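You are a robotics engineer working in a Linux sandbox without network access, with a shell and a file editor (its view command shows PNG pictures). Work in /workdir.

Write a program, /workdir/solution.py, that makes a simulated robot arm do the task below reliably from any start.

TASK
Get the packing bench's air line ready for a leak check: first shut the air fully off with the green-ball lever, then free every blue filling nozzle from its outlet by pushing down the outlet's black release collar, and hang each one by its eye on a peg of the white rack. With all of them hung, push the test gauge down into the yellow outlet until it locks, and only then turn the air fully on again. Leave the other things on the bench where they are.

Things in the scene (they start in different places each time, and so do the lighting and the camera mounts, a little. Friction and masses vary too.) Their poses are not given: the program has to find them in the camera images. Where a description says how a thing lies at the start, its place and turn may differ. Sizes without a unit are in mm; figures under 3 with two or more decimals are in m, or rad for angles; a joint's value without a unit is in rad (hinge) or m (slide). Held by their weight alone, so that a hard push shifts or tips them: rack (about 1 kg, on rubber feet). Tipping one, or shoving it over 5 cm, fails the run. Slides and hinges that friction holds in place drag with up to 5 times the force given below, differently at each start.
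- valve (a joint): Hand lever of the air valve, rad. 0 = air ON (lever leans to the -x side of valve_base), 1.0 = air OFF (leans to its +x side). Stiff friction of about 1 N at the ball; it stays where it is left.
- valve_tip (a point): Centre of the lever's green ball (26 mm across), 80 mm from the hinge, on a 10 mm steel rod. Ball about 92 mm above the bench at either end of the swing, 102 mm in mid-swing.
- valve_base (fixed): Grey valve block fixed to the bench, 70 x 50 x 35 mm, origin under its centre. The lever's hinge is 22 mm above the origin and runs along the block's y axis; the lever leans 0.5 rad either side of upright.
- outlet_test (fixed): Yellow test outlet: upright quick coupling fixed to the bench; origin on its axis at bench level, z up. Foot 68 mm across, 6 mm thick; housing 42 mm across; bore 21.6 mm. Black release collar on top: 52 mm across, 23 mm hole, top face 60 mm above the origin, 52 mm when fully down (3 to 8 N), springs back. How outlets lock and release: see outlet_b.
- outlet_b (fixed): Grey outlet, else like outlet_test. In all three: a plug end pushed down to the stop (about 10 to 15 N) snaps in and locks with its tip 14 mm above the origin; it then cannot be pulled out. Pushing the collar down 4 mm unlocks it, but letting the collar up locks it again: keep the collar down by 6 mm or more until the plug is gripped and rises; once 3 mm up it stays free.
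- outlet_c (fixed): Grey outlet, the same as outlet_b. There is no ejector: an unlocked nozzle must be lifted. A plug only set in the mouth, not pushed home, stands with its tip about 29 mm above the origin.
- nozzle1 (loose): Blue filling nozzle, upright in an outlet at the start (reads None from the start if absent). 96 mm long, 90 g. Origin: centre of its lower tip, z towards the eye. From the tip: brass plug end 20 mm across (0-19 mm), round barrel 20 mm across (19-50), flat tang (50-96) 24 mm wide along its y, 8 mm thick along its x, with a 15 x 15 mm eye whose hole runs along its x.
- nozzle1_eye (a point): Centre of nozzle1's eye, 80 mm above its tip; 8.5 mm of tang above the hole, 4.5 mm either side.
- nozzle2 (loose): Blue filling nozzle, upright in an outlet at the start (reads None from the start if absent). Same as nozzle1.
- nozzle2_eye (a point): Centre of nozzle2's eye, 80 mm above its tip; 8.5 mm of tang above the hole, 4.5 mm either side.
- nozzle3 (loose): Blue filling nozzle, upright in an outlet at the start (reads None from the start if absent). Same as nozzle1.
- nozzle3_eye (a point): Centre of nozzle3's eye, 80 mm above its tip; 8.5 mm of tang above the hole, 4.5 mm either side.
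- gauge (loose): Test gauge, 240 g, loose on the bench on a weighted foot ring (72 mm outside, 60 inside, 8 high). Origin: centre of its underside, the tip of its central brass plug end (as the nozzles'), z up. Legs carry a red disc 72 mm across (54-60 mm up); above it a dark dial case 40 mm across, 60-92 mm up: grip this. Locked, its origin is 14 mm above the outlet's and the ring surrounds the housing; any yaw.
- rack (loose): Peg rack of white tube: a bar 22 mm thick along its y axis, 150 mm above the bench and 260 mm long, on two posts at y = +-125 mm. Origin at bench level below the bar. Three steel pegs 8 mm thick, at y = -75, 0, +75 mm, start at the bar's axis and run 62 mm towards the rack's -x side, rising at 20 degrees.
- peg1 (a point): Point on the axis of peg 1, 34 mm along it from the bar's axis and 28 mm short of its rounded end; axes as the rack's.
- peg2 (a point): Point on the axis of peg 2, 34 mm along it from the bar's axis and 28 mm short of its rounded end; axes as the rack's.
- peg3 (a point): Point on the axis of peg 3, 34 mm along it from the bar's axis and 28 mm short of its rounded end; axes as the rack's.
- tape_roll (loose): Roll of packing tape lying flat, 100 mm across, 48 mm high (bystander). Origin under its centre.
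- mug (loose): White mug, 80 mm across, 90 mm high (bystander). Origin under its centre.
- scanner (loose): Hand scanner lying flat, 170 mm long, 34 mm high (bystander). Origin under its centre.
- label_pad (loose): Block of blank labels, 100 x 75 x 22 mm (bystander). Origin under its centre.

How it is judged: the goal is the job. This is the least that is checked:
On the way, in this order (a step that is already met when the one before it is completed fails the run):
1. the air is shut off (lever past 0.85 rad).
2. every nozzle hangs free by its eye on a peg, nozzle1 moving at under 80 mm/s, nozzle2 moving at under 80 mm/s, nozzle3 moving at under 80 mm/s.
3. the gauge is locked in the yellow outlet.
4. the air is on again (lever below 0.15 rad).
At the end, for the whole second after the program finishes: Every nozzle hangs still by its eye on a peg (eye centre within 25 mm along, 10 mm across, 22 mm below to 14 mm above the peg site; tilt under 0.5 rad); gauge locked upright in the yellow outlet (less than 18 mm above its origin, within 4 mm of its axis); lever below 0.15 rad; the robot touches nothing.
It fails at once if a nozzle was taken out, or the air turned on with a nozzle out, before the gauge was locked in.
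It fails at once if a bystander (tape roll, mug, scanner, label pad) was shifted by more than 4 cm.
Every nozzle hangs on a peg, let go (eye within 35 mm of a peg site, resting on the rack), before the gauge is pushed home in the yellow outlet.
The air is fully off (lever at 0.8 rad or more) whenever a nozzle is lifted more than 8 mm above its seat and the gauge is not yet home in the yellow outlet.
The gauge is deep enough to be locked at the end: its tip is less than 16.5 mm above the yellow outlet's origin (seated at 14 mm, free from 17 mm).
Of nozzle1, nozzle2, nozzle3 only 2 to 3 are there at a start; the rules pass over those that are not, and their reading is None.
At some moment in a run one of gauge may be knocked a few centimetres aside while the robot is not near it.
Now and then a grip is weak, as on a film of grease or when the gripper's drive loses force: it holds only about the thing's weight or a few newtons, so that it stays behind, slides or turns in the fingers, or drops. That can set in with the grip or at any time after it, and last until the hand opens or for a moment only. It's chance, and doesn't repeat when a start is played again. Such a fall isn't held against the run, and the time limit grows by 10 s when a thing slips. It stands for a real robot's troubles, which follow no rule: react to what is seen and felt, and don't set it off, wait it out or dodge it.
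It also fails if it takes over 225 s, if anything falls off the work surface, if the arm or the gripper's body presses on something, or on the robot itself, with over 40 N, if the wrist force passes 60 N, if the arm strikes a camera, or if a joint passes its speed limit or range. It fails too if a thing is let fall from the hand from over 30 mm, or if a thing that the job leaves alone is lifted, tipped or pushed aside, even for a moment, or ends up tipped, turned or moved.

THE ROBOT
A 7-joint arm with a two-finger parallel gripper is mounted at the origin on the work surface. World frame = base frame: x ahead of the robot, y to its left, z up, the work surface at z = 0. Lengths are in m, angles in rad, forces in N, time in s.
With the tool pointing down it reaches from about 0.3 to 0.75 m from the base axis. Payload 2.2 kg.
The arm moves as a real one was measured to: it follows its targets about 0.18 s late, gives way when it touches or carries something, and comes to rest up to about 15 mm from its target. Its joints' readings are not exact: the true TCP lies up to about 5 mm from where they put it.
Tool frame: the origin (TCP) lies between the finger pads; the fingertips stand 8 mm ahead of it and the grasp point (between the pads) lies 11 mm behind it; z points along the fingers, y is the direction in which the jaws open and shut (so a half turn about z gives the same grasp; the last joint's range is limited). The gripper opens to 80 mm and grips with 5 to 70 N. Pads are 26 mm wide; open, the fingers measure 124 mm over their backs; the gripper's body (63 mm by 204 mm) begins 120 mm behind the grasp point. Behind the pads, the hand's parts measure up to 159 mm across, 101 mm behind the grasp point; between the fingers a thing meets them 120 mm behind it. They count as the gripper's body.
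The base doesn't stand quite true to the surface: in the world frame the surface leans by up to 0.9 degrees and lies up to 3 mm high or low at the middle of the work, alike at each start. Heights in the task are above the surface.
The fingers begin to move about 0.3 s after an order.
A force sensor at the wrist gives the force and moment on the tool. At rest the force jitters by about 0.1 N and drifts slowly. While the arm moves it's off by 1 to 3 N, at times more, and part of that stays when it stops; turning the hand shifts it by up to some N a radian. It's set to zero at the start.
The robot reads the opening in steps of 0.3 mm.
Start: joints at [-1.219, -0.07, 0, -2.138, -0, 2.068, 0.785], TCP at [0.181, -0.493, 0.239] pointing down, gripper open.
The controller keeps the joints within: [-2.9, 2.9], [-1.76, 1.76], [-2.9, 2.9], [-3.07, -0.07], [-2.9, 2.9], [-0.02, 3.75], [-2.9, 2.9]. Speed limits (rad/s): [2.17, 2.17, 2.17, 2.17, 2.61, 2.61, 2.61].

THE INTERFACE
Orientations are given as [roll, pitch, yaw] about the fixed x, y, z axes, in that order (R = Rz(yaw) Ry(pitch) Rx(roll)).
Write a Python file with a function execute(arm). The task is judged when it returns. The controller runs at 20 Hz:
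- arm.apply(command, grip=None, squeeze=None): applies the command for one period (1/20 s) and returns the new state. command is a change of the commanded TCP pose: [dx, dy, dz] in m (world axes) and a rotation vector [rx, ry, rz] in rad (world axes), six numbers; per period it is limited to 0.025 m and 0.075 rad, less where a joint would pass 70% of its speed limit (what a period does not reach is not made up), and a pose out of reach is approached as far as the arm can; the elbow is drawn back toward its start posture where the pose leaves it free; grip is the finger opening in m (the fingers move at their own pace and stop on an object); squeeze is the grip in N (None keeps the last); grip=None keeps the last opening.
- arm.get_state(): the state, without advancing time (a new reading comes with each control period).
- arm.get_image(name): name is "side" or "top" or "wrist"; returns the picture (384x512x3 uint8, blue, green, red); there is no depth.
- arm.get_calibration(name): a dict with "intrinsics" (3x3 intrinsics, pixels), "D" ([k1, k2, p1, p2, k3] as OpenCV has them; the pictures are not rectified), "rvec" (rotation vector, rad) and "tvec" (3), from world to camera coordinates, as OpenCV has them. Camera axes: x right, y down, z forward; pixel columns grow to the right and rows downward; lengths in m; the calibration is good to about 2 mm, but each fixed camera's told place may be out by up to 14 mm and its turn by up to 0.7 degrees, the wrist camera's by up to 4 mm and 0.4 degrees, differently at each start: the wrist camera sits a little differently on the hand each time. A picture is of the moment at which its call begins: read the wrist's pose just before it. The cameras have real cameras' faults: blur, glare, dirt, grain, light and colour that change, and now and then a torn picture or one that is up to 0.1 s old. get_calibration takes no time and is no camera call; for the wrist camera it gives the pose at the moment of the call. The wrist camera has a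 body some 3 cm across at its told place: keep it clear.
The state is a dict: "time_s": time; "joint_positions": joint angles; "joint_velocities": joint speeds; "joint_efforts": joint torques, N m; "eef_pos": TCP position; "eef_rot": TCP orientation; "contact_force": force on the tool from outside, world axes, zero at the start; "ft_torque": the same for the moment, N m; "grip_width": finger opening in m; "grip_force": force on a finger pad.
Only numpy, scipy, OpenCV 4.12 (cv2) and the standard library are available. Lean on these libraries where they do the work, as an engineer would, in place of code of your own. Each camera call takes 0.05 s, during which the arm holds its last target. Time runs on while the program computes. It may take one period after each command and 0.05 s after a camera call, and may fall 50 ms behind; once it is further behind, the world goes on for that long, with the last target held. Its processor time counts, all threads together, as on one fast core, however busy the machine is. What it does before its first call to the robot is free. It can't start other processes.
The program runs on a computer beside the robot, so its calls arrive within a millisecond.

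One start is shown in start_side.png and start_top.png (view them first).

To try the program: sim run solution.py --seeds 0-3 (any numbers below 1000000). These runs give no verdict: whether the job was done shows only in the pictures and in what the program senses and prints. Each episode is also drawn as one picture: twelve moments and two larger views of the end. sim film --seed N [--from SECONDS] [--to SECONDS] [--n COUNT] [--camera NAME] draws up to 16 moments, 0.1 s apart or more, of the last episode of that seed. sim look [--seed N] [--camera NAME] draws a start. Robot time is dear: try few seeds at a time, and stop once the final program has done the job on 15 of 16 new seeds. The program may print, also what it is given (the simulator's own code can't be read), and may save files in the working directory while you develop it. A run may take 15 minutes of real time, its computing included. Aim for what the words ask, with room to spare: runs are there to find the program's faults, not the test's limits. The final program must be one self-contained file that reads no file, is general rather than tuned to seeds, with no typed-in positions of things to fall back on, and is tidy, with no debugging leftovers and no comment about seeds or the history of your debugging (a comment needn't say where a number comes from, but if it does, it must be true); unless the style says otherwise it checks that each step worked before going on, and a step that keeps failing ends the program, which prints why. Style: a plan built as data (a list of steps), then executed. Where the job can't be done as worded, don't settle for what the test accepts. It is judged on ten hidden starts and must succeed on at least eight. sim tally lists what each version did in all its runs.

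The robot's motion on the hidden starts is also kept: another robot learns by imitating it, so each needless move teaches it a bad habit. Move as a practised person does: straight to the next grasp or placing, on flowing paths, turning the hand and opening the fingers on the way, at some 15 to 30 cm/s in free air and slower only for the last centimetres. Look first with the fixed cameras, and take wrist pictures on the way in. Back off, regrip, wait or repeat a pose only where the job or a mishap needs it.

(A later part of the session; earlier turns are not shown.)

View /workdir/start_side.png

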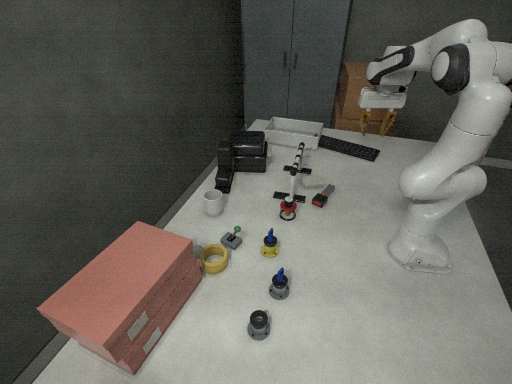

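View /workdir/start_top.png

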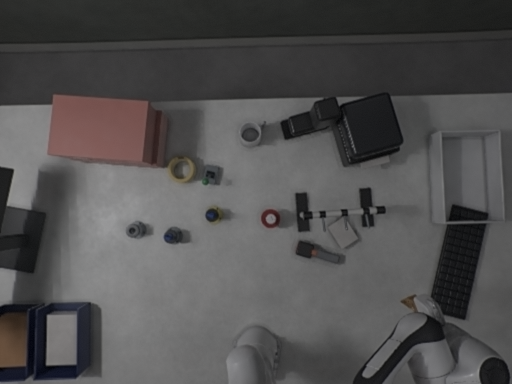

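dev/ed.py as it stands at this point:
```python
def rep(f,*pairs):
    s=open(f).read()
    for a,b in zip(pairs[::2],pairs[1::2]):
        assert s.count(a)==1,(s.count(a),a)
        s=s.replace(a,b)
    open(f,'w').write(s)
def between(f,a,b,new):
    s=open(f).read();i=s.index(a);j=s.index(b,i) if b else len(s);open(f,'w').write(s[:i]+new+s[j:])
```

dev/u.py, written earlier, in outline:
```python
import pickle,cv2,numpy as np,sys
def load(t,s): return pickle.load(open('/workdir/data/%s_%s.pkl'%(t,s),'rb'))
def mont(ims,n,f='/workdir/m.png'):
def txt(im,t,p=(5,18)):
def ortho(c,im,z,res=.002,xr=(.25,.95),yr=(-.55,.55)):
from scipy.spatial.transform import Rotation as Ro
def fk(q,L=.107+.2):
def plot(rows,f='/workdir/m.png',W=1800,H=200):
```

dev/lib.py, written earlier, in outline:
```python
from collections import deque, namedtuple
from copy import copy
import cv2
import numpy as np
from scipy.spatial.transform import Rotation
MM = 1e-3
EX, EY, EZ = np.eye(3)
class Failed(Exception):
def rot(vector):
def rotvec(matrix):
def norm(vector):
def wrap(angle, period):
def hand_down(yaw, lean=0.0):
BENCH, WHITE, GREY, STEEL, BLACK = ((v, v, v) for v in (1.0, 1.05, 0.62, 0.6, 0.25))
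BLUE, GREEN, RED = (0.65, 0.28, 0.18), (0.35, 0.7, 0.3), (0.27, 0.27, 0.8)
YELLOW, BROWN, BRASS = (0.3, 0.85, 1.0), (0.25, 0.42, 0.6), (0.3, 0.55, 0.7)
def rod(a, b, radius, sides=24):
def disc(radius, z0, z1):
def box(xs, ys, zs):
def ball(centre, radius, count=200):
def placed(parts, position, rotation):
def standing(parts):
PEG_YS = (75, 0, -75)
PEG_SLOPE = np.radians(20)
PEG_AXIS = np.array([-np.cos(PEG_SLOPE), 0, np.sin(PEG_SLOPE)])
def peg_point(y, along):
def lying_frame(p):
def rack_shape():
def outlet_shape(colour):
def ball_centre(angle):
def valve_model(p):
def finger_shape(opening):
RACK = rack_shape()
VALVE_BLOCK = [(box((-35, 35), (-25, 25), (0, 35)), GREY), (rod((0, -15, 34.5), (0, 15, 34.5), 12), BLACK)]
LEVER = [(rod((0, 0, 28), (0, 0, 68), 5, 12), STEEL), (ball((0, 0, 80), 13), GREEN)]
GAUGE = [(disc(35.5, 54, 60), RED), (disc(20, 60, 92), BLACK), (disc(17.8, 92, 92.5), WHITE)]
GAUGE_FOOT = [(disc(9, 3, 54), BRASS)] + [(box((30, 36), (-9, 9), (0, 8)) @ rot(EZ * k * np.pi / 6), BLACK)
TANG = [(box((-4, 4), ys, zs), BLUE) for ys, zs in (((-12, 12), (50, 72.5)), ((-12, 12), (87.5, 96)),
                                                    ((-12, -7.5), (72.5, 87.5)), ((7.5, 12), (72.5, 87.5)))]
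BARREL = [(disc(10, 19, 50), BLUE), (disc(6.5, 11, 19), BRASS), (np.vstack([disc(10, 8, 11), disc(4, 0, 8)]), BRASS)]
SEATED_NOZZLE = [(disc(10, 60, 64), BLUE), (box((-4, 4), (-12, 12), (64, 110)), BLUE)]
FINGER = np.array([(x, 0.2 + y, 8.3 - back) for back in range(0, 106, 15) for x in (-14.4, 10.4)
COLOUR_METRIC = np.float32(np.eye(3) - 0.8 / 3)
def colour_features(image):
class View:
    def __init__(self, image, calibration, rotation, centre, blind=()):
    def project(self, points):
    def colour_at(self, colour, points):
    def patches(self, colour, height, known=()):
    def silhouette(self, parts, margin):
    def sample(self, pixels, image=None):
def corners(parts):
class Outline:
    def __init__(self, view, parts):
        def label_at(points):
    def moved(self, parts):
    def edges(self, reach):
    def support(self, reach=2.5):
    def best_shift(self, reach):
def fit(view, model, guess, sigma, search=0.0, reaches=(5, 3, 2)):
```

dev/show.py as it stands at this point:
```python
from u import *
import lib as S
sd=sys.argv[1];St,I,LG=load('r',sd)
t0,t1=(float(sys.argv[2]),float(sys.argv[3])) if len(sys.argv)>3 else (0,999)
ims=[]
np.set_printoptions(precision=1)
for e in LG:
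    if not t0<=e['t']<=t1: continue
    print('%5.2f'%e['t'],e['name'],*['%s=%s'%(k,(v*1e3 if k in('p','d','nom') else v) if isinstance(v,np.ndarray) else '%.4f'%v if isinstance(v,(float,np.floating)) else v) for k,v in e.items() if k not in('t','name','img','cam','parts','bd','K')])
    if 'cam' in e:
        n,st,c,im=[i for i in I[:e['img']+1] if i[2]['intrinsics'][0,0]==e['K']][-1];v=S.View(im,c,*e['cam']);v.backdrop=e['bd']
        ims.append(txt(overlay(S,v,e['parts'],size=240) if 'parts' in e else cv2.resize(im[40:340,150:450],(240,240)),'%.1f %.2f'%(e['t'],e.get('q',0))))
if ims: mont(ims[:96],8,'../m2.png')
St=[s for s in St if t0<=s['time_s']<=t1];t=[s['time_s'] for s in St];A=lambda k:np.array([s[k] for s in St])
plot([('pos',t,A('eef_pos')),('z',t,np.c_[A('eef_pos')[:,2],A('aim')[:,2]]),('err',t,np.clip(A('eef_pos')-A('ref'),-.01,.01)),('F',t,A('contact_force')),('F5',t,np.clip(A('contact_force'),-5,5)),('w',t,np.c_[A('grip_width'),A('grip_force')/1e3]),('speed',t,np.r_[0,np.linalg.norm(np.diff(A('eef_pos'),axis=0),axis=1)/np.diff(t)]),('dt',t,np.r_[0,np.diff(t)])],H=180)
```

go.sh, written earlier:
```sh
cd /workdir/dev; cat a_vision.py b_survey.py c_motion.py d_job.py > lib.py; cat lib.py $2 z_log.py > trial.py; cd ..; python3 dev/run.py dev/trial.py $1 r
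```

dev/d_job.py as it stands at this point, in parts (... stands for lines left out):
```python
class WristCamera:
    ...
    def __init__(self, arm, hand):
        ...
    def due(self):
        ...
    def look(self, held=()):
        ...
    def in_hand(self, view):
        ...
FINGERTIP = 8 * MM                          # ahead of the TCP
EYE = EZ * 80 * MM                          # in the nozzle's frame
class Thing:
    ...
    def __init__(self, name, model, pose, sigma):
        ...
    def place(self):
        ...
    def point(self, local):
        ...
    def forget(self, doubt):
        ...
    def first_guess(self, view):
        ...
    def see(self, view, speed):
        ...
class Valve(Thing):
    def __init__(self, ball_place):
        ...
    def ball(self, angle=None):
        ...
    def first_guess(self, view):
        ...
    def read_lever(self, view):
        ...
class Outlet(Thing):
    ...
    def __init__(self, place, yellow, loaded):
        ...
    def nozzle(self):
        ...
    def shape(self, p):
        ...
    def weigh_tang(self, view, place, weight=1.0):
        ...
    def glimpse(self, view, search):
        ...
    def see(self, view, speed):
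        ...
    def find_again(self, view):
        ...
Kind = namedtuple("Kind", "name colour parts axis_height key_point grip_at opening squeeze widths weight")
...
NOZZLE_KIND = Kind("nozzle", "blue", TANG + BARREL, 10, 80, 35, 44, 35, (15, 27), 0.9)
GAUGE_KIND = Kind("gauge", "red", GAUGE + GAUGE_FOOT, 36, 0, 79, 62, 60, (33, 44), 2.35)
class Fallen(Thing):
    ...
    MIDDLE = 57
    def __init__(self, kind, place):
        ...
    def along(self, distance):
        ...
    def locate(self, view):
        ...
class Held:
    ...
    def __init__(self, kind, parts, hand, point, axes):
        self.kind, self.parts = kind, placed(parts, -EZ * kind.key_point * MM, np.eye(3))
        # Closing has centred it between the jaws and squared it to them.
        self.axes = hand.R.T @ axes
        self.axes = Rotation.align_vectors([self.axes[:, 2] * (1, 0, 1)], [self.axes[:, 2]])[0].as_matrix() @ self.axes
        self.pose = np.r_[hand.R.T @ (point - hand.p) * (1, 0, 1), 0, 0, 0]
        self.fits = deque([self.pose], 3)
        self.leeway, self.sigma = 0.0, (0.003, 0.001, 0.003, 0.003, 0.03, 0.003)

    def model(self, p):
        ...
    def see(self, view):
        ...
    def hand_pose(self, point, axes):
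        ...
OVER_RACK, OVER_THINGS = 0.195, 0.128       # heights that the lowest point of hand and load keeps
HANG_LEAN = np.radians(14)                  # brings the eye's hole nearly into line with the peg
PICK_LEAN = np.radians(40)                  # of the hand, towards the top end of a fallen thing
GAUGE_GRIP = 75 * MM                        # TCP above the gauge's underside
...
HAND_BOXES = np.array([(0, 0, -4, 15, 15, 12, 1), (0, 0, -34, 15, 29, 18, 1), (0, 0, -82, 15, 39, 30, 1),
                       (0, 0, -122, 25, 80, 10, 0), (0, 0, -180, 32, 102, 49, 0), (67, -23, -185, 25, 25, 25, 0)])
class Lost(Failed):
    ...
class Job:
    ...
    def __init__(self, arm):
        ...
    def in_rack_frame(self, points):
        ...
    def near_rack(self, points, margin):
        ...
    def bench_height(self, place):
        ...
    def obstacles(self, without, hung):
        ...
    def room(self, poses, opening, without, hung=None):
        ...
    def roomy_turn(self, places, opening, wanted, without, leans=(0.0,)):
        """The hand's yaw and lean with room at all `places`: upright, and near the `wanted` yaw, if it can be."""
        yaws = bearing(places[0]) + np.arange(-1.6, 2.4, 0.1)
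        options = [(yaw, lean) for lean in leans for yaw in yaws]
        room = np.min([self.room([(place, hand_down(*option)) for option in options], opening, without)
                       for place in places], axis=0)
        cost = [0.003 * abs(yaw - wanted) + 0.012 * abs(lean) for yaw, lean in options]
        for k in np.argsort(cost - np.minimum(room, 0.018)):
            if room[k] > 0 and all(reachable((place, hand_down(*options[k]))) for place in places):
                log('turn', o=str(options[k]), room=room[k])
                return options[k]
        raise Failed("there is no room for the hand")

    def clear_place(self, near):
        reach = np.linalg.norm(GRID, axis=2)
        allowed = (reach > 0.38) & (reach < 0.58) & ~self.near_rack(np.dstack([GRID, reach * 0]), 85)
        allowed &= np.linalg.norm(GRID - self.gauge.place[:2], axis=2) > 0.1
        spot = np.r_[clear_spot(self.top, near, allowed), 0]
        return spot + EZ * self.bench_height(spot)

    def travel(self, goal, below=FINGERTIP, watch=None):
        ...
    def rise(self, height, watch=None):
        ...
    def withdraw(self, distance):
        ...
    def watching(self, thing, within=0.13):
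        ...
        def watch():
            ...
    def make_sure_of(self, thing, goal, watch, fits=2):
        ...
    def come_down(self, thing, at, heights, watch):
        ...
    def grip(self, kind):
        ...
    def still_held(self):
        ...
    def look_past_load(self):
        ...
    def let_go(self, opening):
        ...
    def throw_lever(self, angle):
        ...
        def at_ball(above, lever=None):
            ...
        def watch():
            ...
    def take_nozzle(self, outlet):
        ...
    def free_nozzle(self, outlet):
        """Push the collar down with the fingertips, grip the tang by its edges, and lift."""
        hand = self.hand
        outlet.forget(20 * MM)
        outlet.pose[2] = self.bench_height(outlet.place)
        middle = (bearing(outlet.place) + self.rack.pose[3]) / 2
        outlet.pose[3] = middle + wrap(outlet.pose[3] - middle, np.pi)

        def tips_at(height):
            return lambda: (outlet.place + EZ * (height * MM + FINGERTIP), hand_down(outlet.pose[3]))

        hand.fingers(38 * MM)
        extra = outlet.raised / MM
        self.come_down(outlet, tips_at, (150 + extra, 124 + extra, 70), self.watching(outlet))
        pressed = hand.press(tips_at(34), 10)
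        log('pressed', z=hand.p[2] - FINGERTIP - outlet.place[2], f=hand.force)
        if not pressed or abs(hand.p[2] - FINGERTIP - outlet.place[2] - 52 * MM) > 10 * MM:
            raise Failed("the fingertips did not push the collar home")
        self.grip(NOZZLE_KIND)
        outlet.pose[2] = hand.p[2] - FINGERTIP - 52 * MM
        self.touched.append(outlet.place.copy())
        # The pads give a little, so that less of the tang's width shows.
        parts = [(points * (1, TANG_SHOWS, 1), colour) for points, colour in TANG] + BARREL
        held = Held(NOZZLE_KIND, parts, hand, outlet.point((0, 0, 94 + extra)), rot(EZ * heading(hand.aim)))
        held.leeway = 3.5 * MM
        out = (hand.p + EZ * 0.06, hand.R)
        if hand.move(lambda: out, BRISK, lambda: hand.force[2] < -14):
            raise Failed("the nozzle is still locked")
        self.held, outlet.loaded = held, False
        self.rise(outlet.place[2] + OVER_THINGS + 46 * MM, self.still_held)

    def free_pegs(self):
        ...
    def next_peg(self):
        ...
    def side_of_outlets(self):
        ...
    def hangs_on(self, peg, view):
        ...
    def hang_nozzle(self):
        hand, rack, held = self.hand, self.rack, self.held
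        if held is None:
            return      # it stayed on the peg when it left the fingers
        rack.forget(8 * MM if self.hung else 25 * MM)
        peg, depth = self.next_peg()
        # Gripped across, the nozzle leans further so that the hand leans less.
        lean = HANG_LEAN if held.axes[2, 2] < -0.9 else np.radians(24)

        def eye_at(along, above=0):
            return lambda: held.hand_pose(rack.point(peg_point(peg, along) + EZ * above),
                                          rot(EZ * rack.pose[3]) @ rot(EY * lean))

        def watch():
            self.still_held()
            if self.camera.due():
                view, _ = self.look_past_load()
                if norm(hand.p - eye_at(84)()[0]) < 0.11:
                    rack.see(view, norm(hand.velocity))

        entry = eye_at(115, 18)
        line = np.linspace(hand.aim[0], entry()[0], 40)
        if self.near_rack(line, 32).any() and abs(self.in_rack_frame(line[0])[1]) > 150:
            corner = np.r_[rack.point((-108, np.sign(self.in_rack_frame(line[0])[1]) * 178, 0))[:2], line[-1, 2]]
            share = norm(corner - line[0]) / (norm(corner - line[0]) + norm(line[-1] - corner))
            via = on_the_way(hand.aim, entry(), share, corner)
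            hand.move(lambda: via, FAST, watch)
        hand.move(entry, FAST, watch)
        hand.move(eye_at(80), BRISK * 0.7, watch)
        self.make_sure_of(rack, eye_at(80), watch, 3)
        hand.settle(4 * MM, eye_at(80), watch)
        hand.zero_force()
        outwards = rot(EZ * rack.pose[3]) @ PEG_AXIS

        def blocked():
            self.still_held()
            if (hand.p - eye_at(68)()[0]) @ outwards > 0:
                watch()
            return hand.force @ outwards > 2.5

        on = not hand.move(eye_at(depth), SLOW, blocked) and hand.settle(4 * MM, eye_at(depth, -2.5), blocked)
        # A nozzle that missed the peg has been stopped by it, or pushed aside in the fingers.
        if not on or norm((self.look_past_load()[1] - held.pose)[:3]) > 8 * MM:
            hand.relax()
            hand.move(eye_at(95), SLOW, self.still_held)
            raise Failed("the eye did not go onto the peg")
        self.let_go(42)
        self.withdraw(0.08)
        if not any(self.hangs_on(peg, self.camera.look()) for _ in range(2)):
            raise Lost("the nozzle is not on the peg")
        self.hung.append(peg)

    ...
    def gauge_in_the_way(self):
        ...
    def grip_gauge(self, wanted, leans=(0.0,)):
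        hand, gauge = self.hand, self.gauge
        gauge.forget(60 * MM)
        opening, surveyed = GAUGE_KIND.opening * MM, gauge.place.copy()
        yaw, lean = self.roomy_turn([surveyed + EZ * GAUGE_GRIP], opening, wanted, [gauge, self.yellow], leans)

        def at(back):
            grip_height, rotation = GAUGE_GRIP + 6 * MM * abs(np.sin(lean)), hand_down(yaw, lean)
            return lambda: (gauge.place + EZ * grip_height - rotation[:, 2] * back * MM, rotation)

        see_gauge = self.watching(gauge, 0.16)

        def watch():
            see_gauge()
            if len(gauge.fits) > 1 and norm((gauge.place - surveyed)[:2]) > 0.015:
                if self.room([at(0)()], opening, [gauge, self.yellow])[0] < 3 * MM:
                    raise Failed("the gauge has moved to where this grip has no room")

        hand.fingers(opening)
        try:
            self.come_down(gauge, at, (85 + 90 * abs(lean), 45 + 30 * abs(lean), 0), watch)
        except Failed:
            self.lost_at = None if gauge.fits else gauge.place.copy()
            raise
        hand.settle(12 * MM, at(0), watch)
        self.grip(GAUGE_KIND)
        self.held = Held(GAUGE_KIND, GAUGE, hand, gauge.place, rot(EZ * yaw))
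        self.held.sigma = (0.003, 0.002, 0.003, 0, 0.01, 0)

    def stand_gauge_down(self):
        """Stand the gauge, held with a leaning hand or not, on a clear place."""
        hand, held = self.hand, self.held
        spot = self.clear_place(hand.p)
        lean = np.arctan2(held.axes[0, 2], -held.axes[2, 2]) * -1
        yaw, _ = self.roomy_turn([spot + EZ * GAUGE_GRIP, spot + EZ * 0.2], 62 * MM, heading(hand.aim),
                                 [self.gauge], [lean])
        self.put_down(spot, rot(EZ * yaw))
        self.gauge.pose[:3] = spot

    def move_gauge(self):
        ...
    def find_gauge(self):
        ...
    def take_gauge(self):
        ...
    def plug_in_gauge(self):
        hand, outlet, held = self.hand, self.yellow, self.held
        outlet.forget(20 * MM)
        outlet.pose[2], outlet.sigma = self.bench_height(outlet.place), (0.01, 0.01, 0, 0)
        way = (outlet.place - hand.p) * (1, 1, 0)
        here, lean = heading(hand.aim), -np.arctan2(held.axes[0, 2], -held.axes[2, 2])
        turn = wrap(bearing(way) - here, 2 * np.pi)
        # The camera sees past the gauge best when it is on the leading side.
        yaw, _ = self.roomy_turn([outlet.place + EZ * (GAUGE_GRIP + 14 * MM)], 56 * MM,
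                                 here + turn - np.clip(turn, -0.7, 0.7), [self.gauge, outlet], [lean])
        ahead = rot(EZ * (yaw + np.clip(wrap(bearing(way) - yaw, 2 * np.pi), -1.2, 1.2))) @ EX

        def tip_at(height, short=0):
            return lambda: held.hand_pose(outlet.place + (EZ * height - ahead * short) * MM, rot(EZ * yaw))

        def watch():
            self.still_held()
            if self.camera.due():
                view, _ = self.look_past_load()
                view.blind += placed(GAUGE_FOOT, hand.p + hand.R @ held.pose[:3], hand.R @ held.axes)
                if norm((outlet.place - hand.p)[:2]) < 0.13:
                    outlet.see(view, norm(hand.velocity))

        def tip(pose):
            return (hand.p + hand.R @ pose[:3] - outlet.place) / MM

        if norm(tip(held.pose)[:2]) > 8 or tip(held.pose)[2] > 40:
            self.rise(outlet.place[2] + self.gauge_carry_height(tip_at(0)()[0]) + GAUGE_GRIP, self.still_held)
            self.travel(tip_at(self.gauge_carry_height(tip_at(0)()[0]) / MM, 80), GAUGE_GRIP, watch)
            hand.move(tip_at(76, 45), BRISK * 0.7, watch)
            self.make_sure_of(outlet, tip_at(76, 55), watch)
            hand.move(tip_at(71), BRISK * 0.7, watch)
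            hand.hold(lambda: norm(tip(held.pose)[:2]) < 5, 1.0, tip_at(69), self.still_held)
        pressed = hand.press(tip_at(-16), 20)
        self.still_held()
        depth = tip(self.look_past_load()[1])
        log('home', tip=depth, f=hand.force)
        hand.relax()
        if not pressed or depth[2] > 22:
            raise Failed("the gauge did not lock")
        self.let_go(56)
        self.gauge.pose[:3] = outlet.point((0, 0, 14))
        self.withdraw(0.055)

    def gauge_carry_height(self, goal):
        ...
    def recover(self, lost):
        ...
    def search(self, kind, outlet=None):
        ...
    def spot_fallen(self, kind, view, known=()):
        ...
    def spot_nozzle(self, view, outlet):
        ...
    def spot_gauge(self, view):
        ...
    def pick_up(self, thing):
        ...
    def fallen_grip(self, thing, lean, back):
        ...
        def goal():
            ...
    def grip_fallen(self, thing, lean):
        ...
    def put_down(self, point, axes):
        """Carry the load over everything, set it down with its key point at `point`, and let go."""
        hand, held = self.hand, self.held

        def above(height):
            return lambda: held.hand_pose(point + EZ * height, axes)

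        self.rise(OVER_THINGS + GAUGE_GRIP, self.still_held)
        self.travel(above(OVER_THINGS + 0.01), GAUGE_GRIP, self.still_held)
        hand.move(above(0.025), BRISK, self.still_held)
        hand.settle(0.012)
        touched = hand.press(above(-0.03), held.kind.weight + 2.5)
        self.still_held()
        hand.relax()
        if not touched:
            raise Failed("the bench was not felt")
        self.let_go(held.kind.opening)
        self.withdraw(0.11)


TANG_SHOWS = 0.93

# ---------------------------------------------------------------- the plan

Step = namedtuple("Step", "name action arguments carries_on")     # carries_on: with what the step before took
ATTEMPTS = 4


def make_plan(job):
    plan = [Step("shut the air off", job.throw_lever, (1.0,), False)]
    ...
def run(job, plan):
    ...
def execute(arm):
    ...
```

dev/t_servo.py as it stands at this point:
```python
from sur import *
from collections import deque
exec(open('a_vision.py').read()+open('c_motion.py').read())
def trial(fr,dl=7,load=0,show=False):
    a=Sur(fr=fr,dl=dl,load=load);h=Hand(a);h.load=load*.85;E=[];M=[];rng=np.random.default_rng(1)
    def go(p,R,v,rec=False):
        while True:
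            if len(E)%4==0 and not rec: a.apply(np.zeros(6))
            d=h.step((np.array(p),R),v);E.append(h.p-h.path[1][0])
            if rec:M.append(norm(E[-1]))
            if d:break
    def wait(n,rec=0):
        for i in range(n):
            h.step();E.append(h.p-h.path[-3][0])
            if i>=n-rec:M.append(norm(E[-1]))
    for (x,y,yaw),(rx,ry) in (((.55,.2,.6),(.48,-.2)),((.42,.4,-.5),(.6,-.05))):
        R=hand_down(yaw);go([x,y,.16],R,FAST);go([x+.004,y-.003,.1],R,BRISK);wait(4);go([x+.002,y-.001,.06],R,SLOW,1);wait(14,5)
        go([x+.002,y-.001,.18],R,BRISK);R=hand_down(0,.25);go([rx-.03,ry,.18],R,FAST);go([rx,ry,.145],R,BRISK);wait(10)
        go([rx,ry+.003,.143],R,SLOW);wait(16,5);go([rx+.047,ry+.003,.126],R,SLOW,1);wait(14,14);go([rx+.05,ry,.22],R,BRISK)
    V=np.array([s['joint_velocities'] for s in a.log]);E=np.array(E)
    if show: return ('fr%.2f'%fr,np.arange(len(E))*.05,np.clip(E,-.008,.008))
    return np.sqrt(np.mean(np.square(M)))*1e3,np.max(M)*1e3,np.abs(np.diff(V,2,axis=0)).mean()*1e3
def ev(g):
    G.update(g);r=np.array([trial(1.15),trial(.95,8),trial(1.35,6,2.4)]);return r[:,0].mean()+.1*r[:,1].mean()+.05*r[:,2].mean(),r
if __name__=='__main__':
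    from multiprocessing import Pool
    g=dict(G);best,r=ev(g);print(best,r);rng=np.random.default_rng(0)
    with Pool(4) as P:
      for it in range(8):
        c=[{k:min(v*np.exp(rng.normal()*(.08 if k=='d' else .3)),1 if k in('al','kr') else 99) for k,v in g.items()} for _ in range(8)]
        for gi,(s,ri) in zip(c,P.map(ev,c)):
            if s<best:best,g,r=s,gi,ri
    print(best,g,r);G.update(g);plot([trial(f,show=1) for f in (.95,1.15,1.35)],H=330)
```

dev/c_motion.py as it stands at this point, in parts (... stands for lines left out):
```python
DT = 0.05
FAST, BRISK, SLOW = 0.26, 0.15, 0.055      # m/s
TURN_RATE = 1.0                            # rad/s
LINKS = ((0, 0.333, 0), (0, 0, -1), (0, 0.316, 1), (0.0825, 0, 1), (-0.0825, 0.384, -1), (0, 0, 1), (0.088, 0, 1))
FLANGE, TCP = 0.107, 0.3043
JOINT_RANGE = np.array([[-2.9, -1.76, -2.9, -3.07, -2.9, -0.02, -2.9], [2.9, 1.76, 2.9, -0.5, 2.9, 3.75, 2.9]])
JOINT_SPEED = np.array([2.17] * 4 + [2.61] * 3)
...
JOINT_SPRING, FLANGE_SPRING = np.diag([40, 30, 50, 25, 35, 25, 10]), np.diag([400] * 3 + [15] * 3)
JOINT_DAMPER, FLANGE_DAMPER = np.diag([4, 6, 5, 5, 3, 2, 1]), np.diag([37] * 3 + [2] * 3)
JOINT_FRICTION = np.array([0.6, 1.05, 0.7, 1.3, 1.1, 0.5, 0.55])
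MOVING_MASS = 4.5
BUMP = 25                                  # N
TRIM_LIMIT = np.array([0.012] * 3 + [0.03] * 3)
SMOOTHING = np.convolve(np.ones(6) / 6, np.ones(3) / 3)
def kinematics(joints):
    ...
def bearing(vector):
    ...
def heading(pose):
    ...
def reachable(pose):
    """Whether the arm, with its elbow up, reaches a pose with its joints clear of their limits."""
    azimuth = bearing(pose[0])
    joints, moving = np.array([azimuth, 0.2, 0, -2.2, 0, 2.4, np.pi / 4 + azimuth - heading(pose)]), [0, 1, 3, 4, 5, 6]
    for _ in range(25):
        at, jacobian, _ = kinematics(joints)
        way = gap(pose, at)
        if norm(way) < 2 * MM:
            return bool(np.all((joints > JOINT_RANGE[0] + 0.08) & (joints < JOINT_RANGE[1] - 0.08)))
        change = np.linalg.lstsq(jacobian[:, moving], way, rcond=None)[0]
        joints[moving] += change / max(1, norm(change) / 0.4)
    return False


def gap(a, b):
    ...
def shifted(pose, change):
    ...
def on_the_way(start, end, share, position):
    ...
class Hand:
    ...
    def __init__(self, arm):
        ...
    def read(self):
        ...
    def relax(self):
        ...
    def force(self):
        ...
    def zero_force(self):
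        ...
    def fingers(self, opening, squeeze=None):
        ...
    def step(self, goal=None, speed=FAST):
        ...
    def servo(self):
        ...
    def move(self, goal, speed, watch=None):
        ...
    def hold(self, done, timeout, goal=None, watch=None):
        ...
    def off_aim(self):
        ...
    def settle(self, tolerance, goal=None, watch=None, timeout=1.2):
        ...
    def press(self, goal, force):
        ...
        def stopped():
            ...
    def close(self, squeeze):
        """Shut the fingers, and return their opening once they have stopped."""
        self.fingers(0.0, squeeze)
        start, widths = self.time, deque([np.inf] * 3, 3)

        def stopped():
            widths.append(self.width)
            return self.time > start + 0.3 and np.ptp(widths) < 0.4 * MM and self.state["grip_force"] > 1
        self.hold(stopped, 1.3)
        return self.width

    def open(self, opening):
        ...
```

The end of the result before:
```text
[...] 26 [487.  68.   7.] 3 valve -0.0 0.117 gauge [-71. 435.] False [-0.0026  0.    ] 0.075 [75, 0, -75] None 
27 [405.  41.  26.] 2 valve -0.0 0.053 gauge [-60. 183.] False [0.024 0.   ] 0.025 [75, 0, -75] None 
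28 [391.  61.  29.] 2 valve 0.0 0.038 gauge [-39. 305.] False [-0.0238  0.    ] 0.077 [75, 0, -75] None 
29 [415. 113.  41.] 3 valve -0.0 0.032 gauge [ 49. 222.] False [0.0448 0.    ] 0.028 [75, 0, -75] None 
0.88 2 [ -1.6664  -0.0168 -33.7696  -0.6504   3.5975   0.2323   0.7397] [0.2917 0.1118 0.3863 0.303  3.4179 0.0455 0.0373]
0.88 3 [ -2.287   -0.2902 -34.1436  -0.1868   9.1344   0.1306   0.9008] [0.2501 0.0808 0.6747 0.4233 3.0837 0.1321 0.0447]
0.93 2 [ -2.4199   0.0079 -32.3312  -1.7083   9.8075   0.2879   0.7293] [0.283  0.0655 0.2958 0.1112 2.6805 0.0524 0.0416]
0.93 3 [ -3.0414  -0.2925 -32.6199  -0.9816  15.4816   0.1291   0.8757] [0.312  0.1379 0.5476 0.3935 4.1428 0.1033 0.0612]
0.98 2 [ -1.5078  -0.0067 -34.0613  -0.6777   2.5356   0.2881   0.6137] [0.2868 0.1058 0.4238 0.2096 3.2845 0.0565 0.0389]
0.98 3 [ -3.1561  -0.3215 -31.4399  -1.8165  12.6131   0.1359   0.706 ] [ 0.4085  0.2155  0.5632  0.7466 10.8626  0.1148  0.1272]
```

```bash
cd /workdir/dev; python3 - <<'E'
from ed import *
rep('d_job.py',"(1, TANG_SHOWS, 1)","(1, 0.88, 1)","\nTANG_SHOWS = 0.93\n\n","\n",
"        lean = np.arctan2(held.axes[0, 2], -held.axes[2, 2]) * -1\n","",
"[self.gauge], [lean])\n        self.put_down","[self.gauge], [held.lean])\n        self.put_down",
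"here, lean = heading(hand.aim), -np.arctan2(held.axes[0, 2], -held.axes[2, 2])","here = heading(hand.aim)",
"[self.gauge, outlet], [lean])","[self.gauge, outlet], [held.lean])",
"HANG_LEAN if held.axes[2, 2] < -0.9 else","HANG_LEAN if abs(held.lean) < 0.3 else",
"        self.fits = deque([self.pose], 3)\n","        self.lean = -np.arctan2(self.axes[0, 2], -self.axes[2, 2])      # of the hand, when the thing is upright\n        self.fits = deque([self.pose], 3)\n")
E
cat > sumr.py <<'E'
from u import *
np.set_printoptions(precision=1)
for sd in sys.argv[1:]:
    St,I,LG=load('r',sd);o=[]
    for e in LG:
        n=e['name']
        if n=='lever':o.append('lever %.2f/%.2f'%(e['p'][4],e['q']))
        if n=='pressed':o.append('press %.1f'%(e['z']*1e3))
        if n=='hung':o.append('hung %.2f'%e['blue'])
        if n=='home':o.append('home %s'%e['tip'])
    qs={}
    for e in LG:
        if 'q' in e and e['q']>0 and e.get('speed',0)<.13: qs.setdefault(e['name'],[]).append(e['q'])
    print(sd,*o,'|',*['%s %.2f/%.2f'%(k[:6],min(v),np.median(v)) for k,v in qs.items()])
E
for s in 4 7 14; do bash go.sh $s; done; python3 sumr.py 4 7 14
```

```text
seed 4: ran (54.62 s, 0.22 s of it while the program computed)
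  peaks (forces smoothed over 0.04 s; joint_speed as a share of its limit): {'wrist_N': 20.92, 'joint_speed': 0.41}
  printed:
      0.0 s  shut the air off
      6.7 s  move the gauge clear of the rack
     13.9 s  take the nozzle of the grey outlet
     17.6 s  hang the nozzle
     21.5 s  take the nozzle of the yellow outlet
     25.9 s  hang the nozzle
     30.4 s  take the nozzle of the grey outlet
     35.6 s  hang the nozzle
     40.7 s  take the gauge
     43.6 s  push the gauge home
     48.6 s  turn the air on
     53.3 s  done
    ID 1da1817e
seed 4 drawn, picture: /workdir/pics/film_40_4.png
1 run

seed 7: ran (38.39 s, 0.19 s of it while the program computed)
  peaks (forces smoothed over 0.04 s; joint_speed as a share of its limit): {'wrist_N': 20.47, 'joint_speed': 0.5}
  printed:
      0.0 s  shut the air off
      7.1 s  take the nozzle of the yellow outlet
     11.2 s  hang the nozzle
     14.6 s  take the nozzle of the grey outlet
     19.3 s  hang the nozzle
     24.0 s  take the gauge
     27.9 s  push the gauge home
     32.2 s  turn the air on
     37.0 s  done
    ID 23f0ec79
seed 7 drawn, picture: /workdir/pics/film_41_7.png
1 run

seed 14: stopped at 47.23 s: the program stopped with an error, or used up its computing time (47.23 s, 0.13 s of it while the program computed)
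  peaks (forces smoothed over 0.04 s; joint_speed as a share of its limit): {'wrist_N': 19.46, 'joint_speed': 0.7}
  printed:
    Traceback (most recent call last):
      File "/workdir/dev/trial.py", line 1593, in execute
        pickle.dump((REC['S'],REC['I'],LOG),open('/workdir/data/tmp_%s.pkl'%k,'wb')); print('ID',k)
        ~~~~~~~~~~~^^^^^^^^^^^^^^^^^^^^^^^^^^^^^^^^^^^^^^^^^^^^^^^^^^^^^^^^^^^^^^^^^
    OSError: [Errno 27] File too large
      0.0 s  shut the air off
      7.1 s  move the gauge clear of the rack
     17.6 s  take the nozzle of the grey outlet
     23.7 s    failed: the fingers missed the nozzle
     24.6 s  take the nozzle of the grey outlet
     27.5 s    failed: the fingers missed the nozzle
     28.4 s  take the nozzle of the grey outlet
     32.1 s  hang the nozzle
     37.0 s    failed: the eye did not go onto the peg
     37.0 s  hang the nozzle
     40.4 s    failed: the eye did not go onto the peg
     40.4 s  hang the nozzle
     43.8 s    failed: the eye did not go onto the peg
     43.8 s  hang the nozzle
     47.2 s    failed: the eye did not go onto the peg
    stopped: 'hang the nozzle' failed 4 times; the last time, the eye did not go onto the peg
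seed 14 drawn, picture: /workdir/pics/film_42_14.png
1 run

4 lever 0.96/0.45 press 54.2 hung 0.33 press 54.2 hung 0.39 press 53.0 hung 0.42 home [-0.2 -0.9 10.9] lever -0.12/0.42 | mount 0.82/0.82 valve 0.41/0.52 lever 0.42/0.44 gauge 0.83/0.84 grey o 0.67/0.69 held 0.54/0.81 rack 0.67/0.83 yellow 0.82/0.83
7 lever 0.99/0.66 press 53.2 hung 0.56 press 54.1 hung 0.69 home [-0.3  1.7 13.7] lever -0.01/0.63 | mount 0.86/0.86 valve 0.51/0.60 lever 0.63/0.65 yellow 0.91/0.93 held 0.69/0.93 rack 0.80/0.84 grey o 0.74/0.76 gauge 0.62/0.86
Traceback (most recent call last):
  File "/workdir/dev/sumr.py", line 4, in <module>
    St,I,LG=load('r',sd);o=[]
            ~~~~^^^^^^^^
  File "/workdir/dev/u.py", line 4, in load
    def load(t,s): return pickle.load(open('/workdir/data/%s_%s.pkl'%(t,s),'rb'))
                                      ~~~~^^^^^^^^^^^^^^^^^^^^^^^^^^^^^^^^^^^^^^
FileNotFoundError: [Errno 2] No such file or directory: '/workdir/data/r_14.pkl'
```

```bash
cd /workdir/dev; rm ../data/tmp_*; python3 - <<'E'
from ed import *
rep('z_log.py',"    pickle.dump((REC['S'],REC['I'],LOG)","    REC['I']=[(*i[:3],cv2.imencode('.jpg',i[3],[cv2.IMWRITE_JPEG_QUALITY,97,cv2.IMWRITE_JPEG_SAMPLING_FACTOR,cv2.IMWRITE_JPEG_SAMPLING_FACTOR_444])[1]) for i in REC['I']]\n    pickle.dump((REC['S'],REC['I'],LOG)")
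rep('u.py',"def load(t,s): return pickle.load(open('/workdir/data/%s_%s.pkl'%(t,s),'rb'))","""def load(t,s):
    d=pickle.load(open('/workdir/data/%s_%s.pkl'%(t,s),'rb'))
    if t=='r' and d[1][0][3].ndim<3: d=(d[0],[(*i[:3],cv2.imdecode(i[3],1)) for i in d[1]],d[2])
    return d""")
E
cd ..; sim film --seed 14 --from 8 --to 24 --n 16 --camera side;  sim film --seed 14 --from 9 --to 37 --n 16 --camera wrist
```

```text
picture: /workdir/pics/part_1_14.png
picture: /workdir/pics/part_2_14.png
```

View /workdir/pics/part_1_14.png

View /workdir/pics/part_2_14.png

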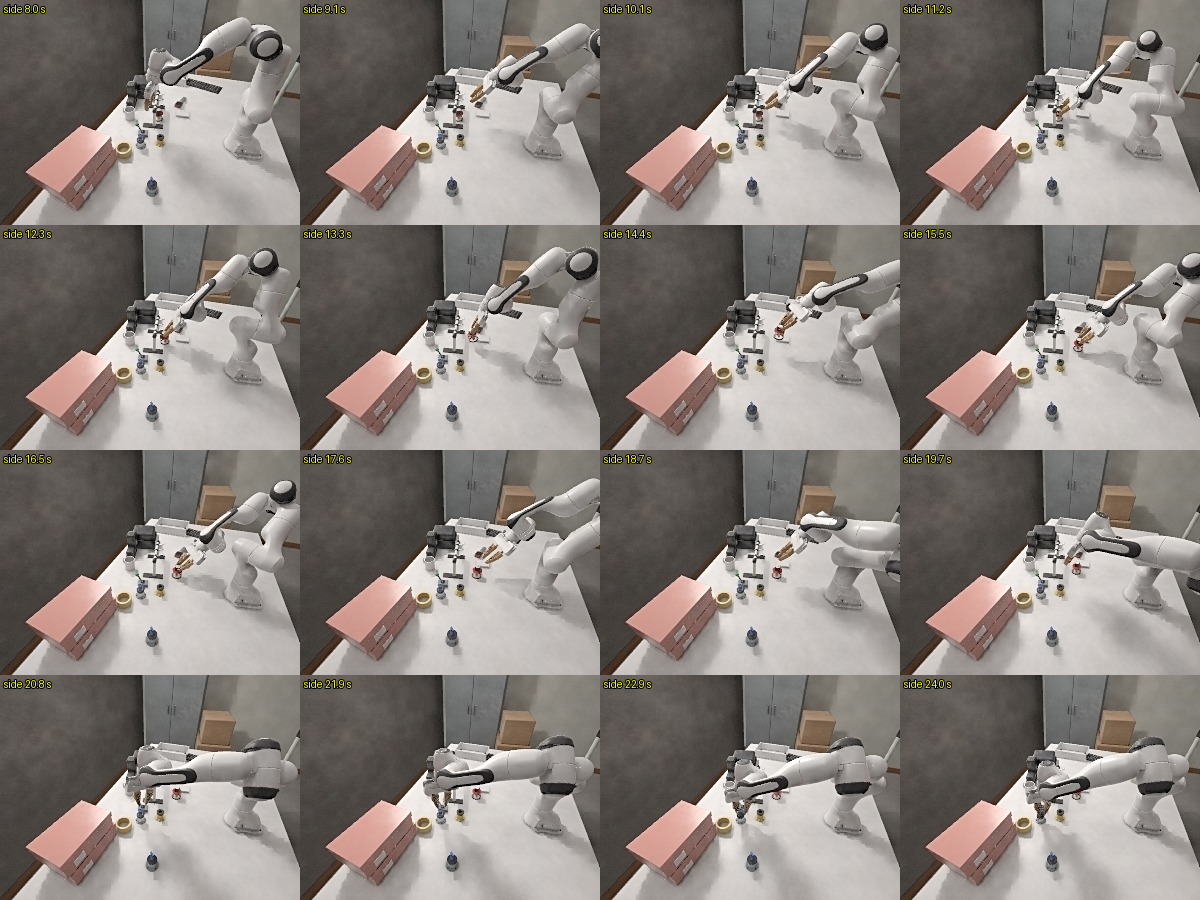

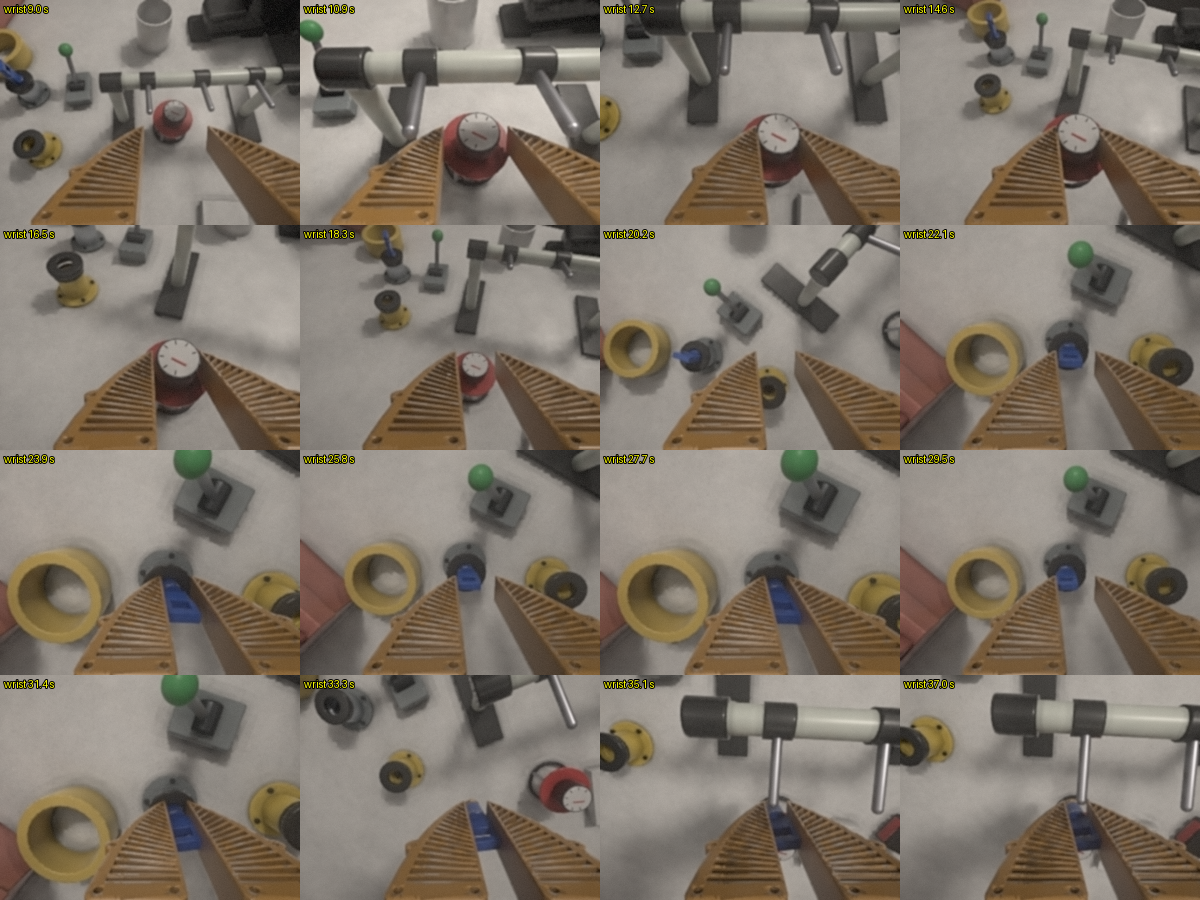

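```bash
cd /workdir/dev; python3 - <<'E'
from ed import *
rep('c_motion.py','''with its joints clear of their limits."""
''','''with its joints clear of their limits."""
    if norm((pose[0] - pose[1] @ (0.088, 0, 0) * np.sign(pose[1][:2, 0] @ pose[0][:2]) - TCP * pose[1][:, 2])[:2]) < 0.2:
        return False    # with the wrist so near the base's axis, the elbow would swing round
''',"start, widths = self.time, deque([np.inf] * 3, 3)","start, widths = self.width, deque([self.width] * 3, 3)",
'''return self.time > start + 0.3 and np.ptp(widths) < 0.4 * MM and self.state["grip_force"] > 1
        self.hold(stopped, 1.3)''','''return self.width < start - 2 * MM and np.ptp(widths) < 0.4 * MM
        self.hold(stopped, 1.6)''')
between('c_motion.py',"    if norm((pose[0] - pose[1]","    azimuth = bearing","")
rep('c_motion.py',"""        at, jacobian, _ = kinematics(joints)
        way = gap(pose, at)
        if norm(way) < 2 * MM:
            return bool(np.all((joints > JOINT_RANGE[0] + 0.08) & (joints < JOINT_RANGE[1] - 0.08)))
""","""        at, jacobian, _ = kinematics(joints)
        way = gap(pose, at)
        if norm(way) < 2 * MM:
            # With the wrist near the base's axis, the elbow would swing round.
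            wrist = 0.327 * np.sin(joints[1] + 0.255) + 0.393 * np.sin(joints[1] - joints[3] - 0.212)
            return wrist > 0.2 and np.all((joints > JOINT_RANGE[0] + 0.08) & (joints < JOINT_RANGE[1] - 0.08))
""")
rep('d_job.py',"            if room[k] > 0 and all(reachable((place, hand_down(*options[k]))) for place in places):","""            rotation = hand_down(*options[k])
            way = [(place - rotation[:, 2] * back, rotation) for place in places for back in (0, 0.1)]
            if room[k] > 0 and all(map(reachable, way)):""",
"(85 + 90 * abs(lean), 45 + 30 * abs(lean), 0)","(85 + 40 * abs(lean), 45 + 30 * abs(lean), 0)",
"(reach > 0.38) & (reach < 0.58)","(reach > 0.4) & (reach < 0.6)","self.withdraw(0.11)","self.withdraw(0.08)\n        self.rise(OVER_THINGS + 0.02)")
E
cat a_vision.py b_survey.py c_motion.py d_job.py > lib.py; python3 - <<'E'
from lib import *
for q in ([0,.2,0,-2.2,0,2.4,0],[0,-.5,0,-2.9,0,2.4,0]):
    p,J,_=kinematics(q);w=p[0]-TCP*p[1][:,2]-EX*.088;print(w[0],0.327 * np.sin(q[1] + 0.255) + 0.393 * np.sin(q[1] - q[3] - 0.212))
E
bash go.sh 14; python3 sumr.py 14; python3 show.py 14 7 25 | grep -v ' held '
```

View /workdir/m.png

```text
0.46384784406693647 0.46419569103644104
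0.24111493402082237 0.24117559621606408
seed 14: ran (57.79 s, 0.29 s of it while the program computed)
  peaks (forces smoothed over 0.04 s; joint_speed as a share of its limit): {'wrist_N': 19.28, 'joint_speed': 0.68}
  printed:
      0.0 s  shut the air off
      7.1 s  move the gauge clear of the rack
     17.3 s  take the nozzle of the grey outlet
     23.9 s  hang the nozzle
     30.3 s  take the nozzle of the grey outlet
     35.8 s  hang the nozzle
     42.8 s  take the gauge
     45.5 s  push the gauge home
     50.9 s  turn the air on
     56.4 s  done
    ID 8764beb6
seed 14 drawn, picture: /workdir/pics/film_43_14.png
1 run

14 lever 0.97/0.33 press 54.1 hung 0.44 press 54.8 hung 0.48 home [-1.2  1.9 11. ] lever -0.02/0.54 | mount 0.87/0.87 valve 0.53/0.58 lever 0.33/0.43 gauge 0.41/0.81 grey o 0.65/0.70 held 0.60/0.80 rack 0.66/0.82 yellow 0.81/0.85
 7.09 turn o=(np.float64(0.21526150866951885), -0.74) room=0.0236
 8.04 gauge p=[ 564.1 -102.1   -0.7    0. ] q=0.8028 seen=True speed=0.1292
 8.24 gauge p=[566.3 -96.6  -0.6   0. ] q=0.4123 seen=False speed=0.1283
 8.44 gauge p=[ 551.2 -105.1   -0.7    0. ] q=0.2545 seen=False speed=0.1746
 8.64 gauge p=[ 563.3 -102.4   -2.4    0. ] q=0.5065 seen=True speed=0.1923
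 8.84 gauge p=[ 562.5 -104.1   -5.9    0. ] q=0.6875 seen=True speed=0.1743
 9.04 gauge p=[ 562.9 -104.7   -7.3    0. ] q=0.7637 seen=True speed=0.1703
 9.24 gauge p=[ 562.7 -105.2   -7.3    0. ] q=0.8385 seen=True speed=0.1211
 9.44 gauge p=[ 563.6 -105.2   -8.2    0. ] q=0.8493 seen=True speed=0.1030
 9.64 gauge p=[ 564.1 -105.    -6.9    0. ] q=0.8130 seen=True speed=0.1125
 9.84 gauge p=[ 564.  -104.7   -5.5    0. ] q=0.8127 seen=True speed=0.1015
10.04 gauge p=[ 563.7 -104.6   -4.1    0. ] q=0.7745 seen=True speed=0.0761
10.24 gauge p=[ 564.3 -104.5   -3.8    0. ] q=0.7799 seen=True speed=0.0889
10.44 gauge p=[ 566.2 -103.5   -4.2    0. ] q=0.7241 seen=True speed=0.0969
10.64 gauge p=[ 564.9 -104.4   -3.1    0. ] q=0.7143 seen=True speed=0.1002
12.74 turn o=(np.float64(0.6122380534864099), np.float64(-0.7341850455667441)) room=0.0872
19.99 grey outlet p=[ 591.   204.9   -5.5 -953.3] q=0.7900 seen=True speed=0.1445
20.19 grey outlet p=[ 591.7  206.    -4.4 -939.3] q=0.8130 seen=True speed=0.1089
20.39 grey outlet p=[ 592.   206.8   -3.9 -930.2] q=0.7988 seen=True speed=0.1008
20.59 grey outlet p=[ 592.5  207.    -4.2 -923.2] q=0.8158 seen=True speed=0.1078
20.79 grey outlet p=[ 592.5  206.7   -3.5 -904.2] q=0.7799 seen=True speed=0.0890
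20.99 grey outlet p=[ 592.4  205.9   -4.9 -964.3] q=0.7195 seen=True speed=0.1446
21.19 grey outlet p=[ 592.1  205.8   -4.2 -927.3] q=0.7028 seen=True speed=0.1382
21.39 grey outlet p=[ 591.1  206.1   -4.9 -913. ] q=0.7011 seen=True speed=0.0522
21.59 grey outlet p=[ 591.3  205.9   -4.9 -922.5] q=0.6966 seen=True speed=0.0121
21.79 grey outlet p=[ 590.9  206.    -5.1 -917. ] q=0.6857 seen=True speed=0.0560
22.64 pressed z=0.0541 f=[-3.9 -2.2 13.9]
```

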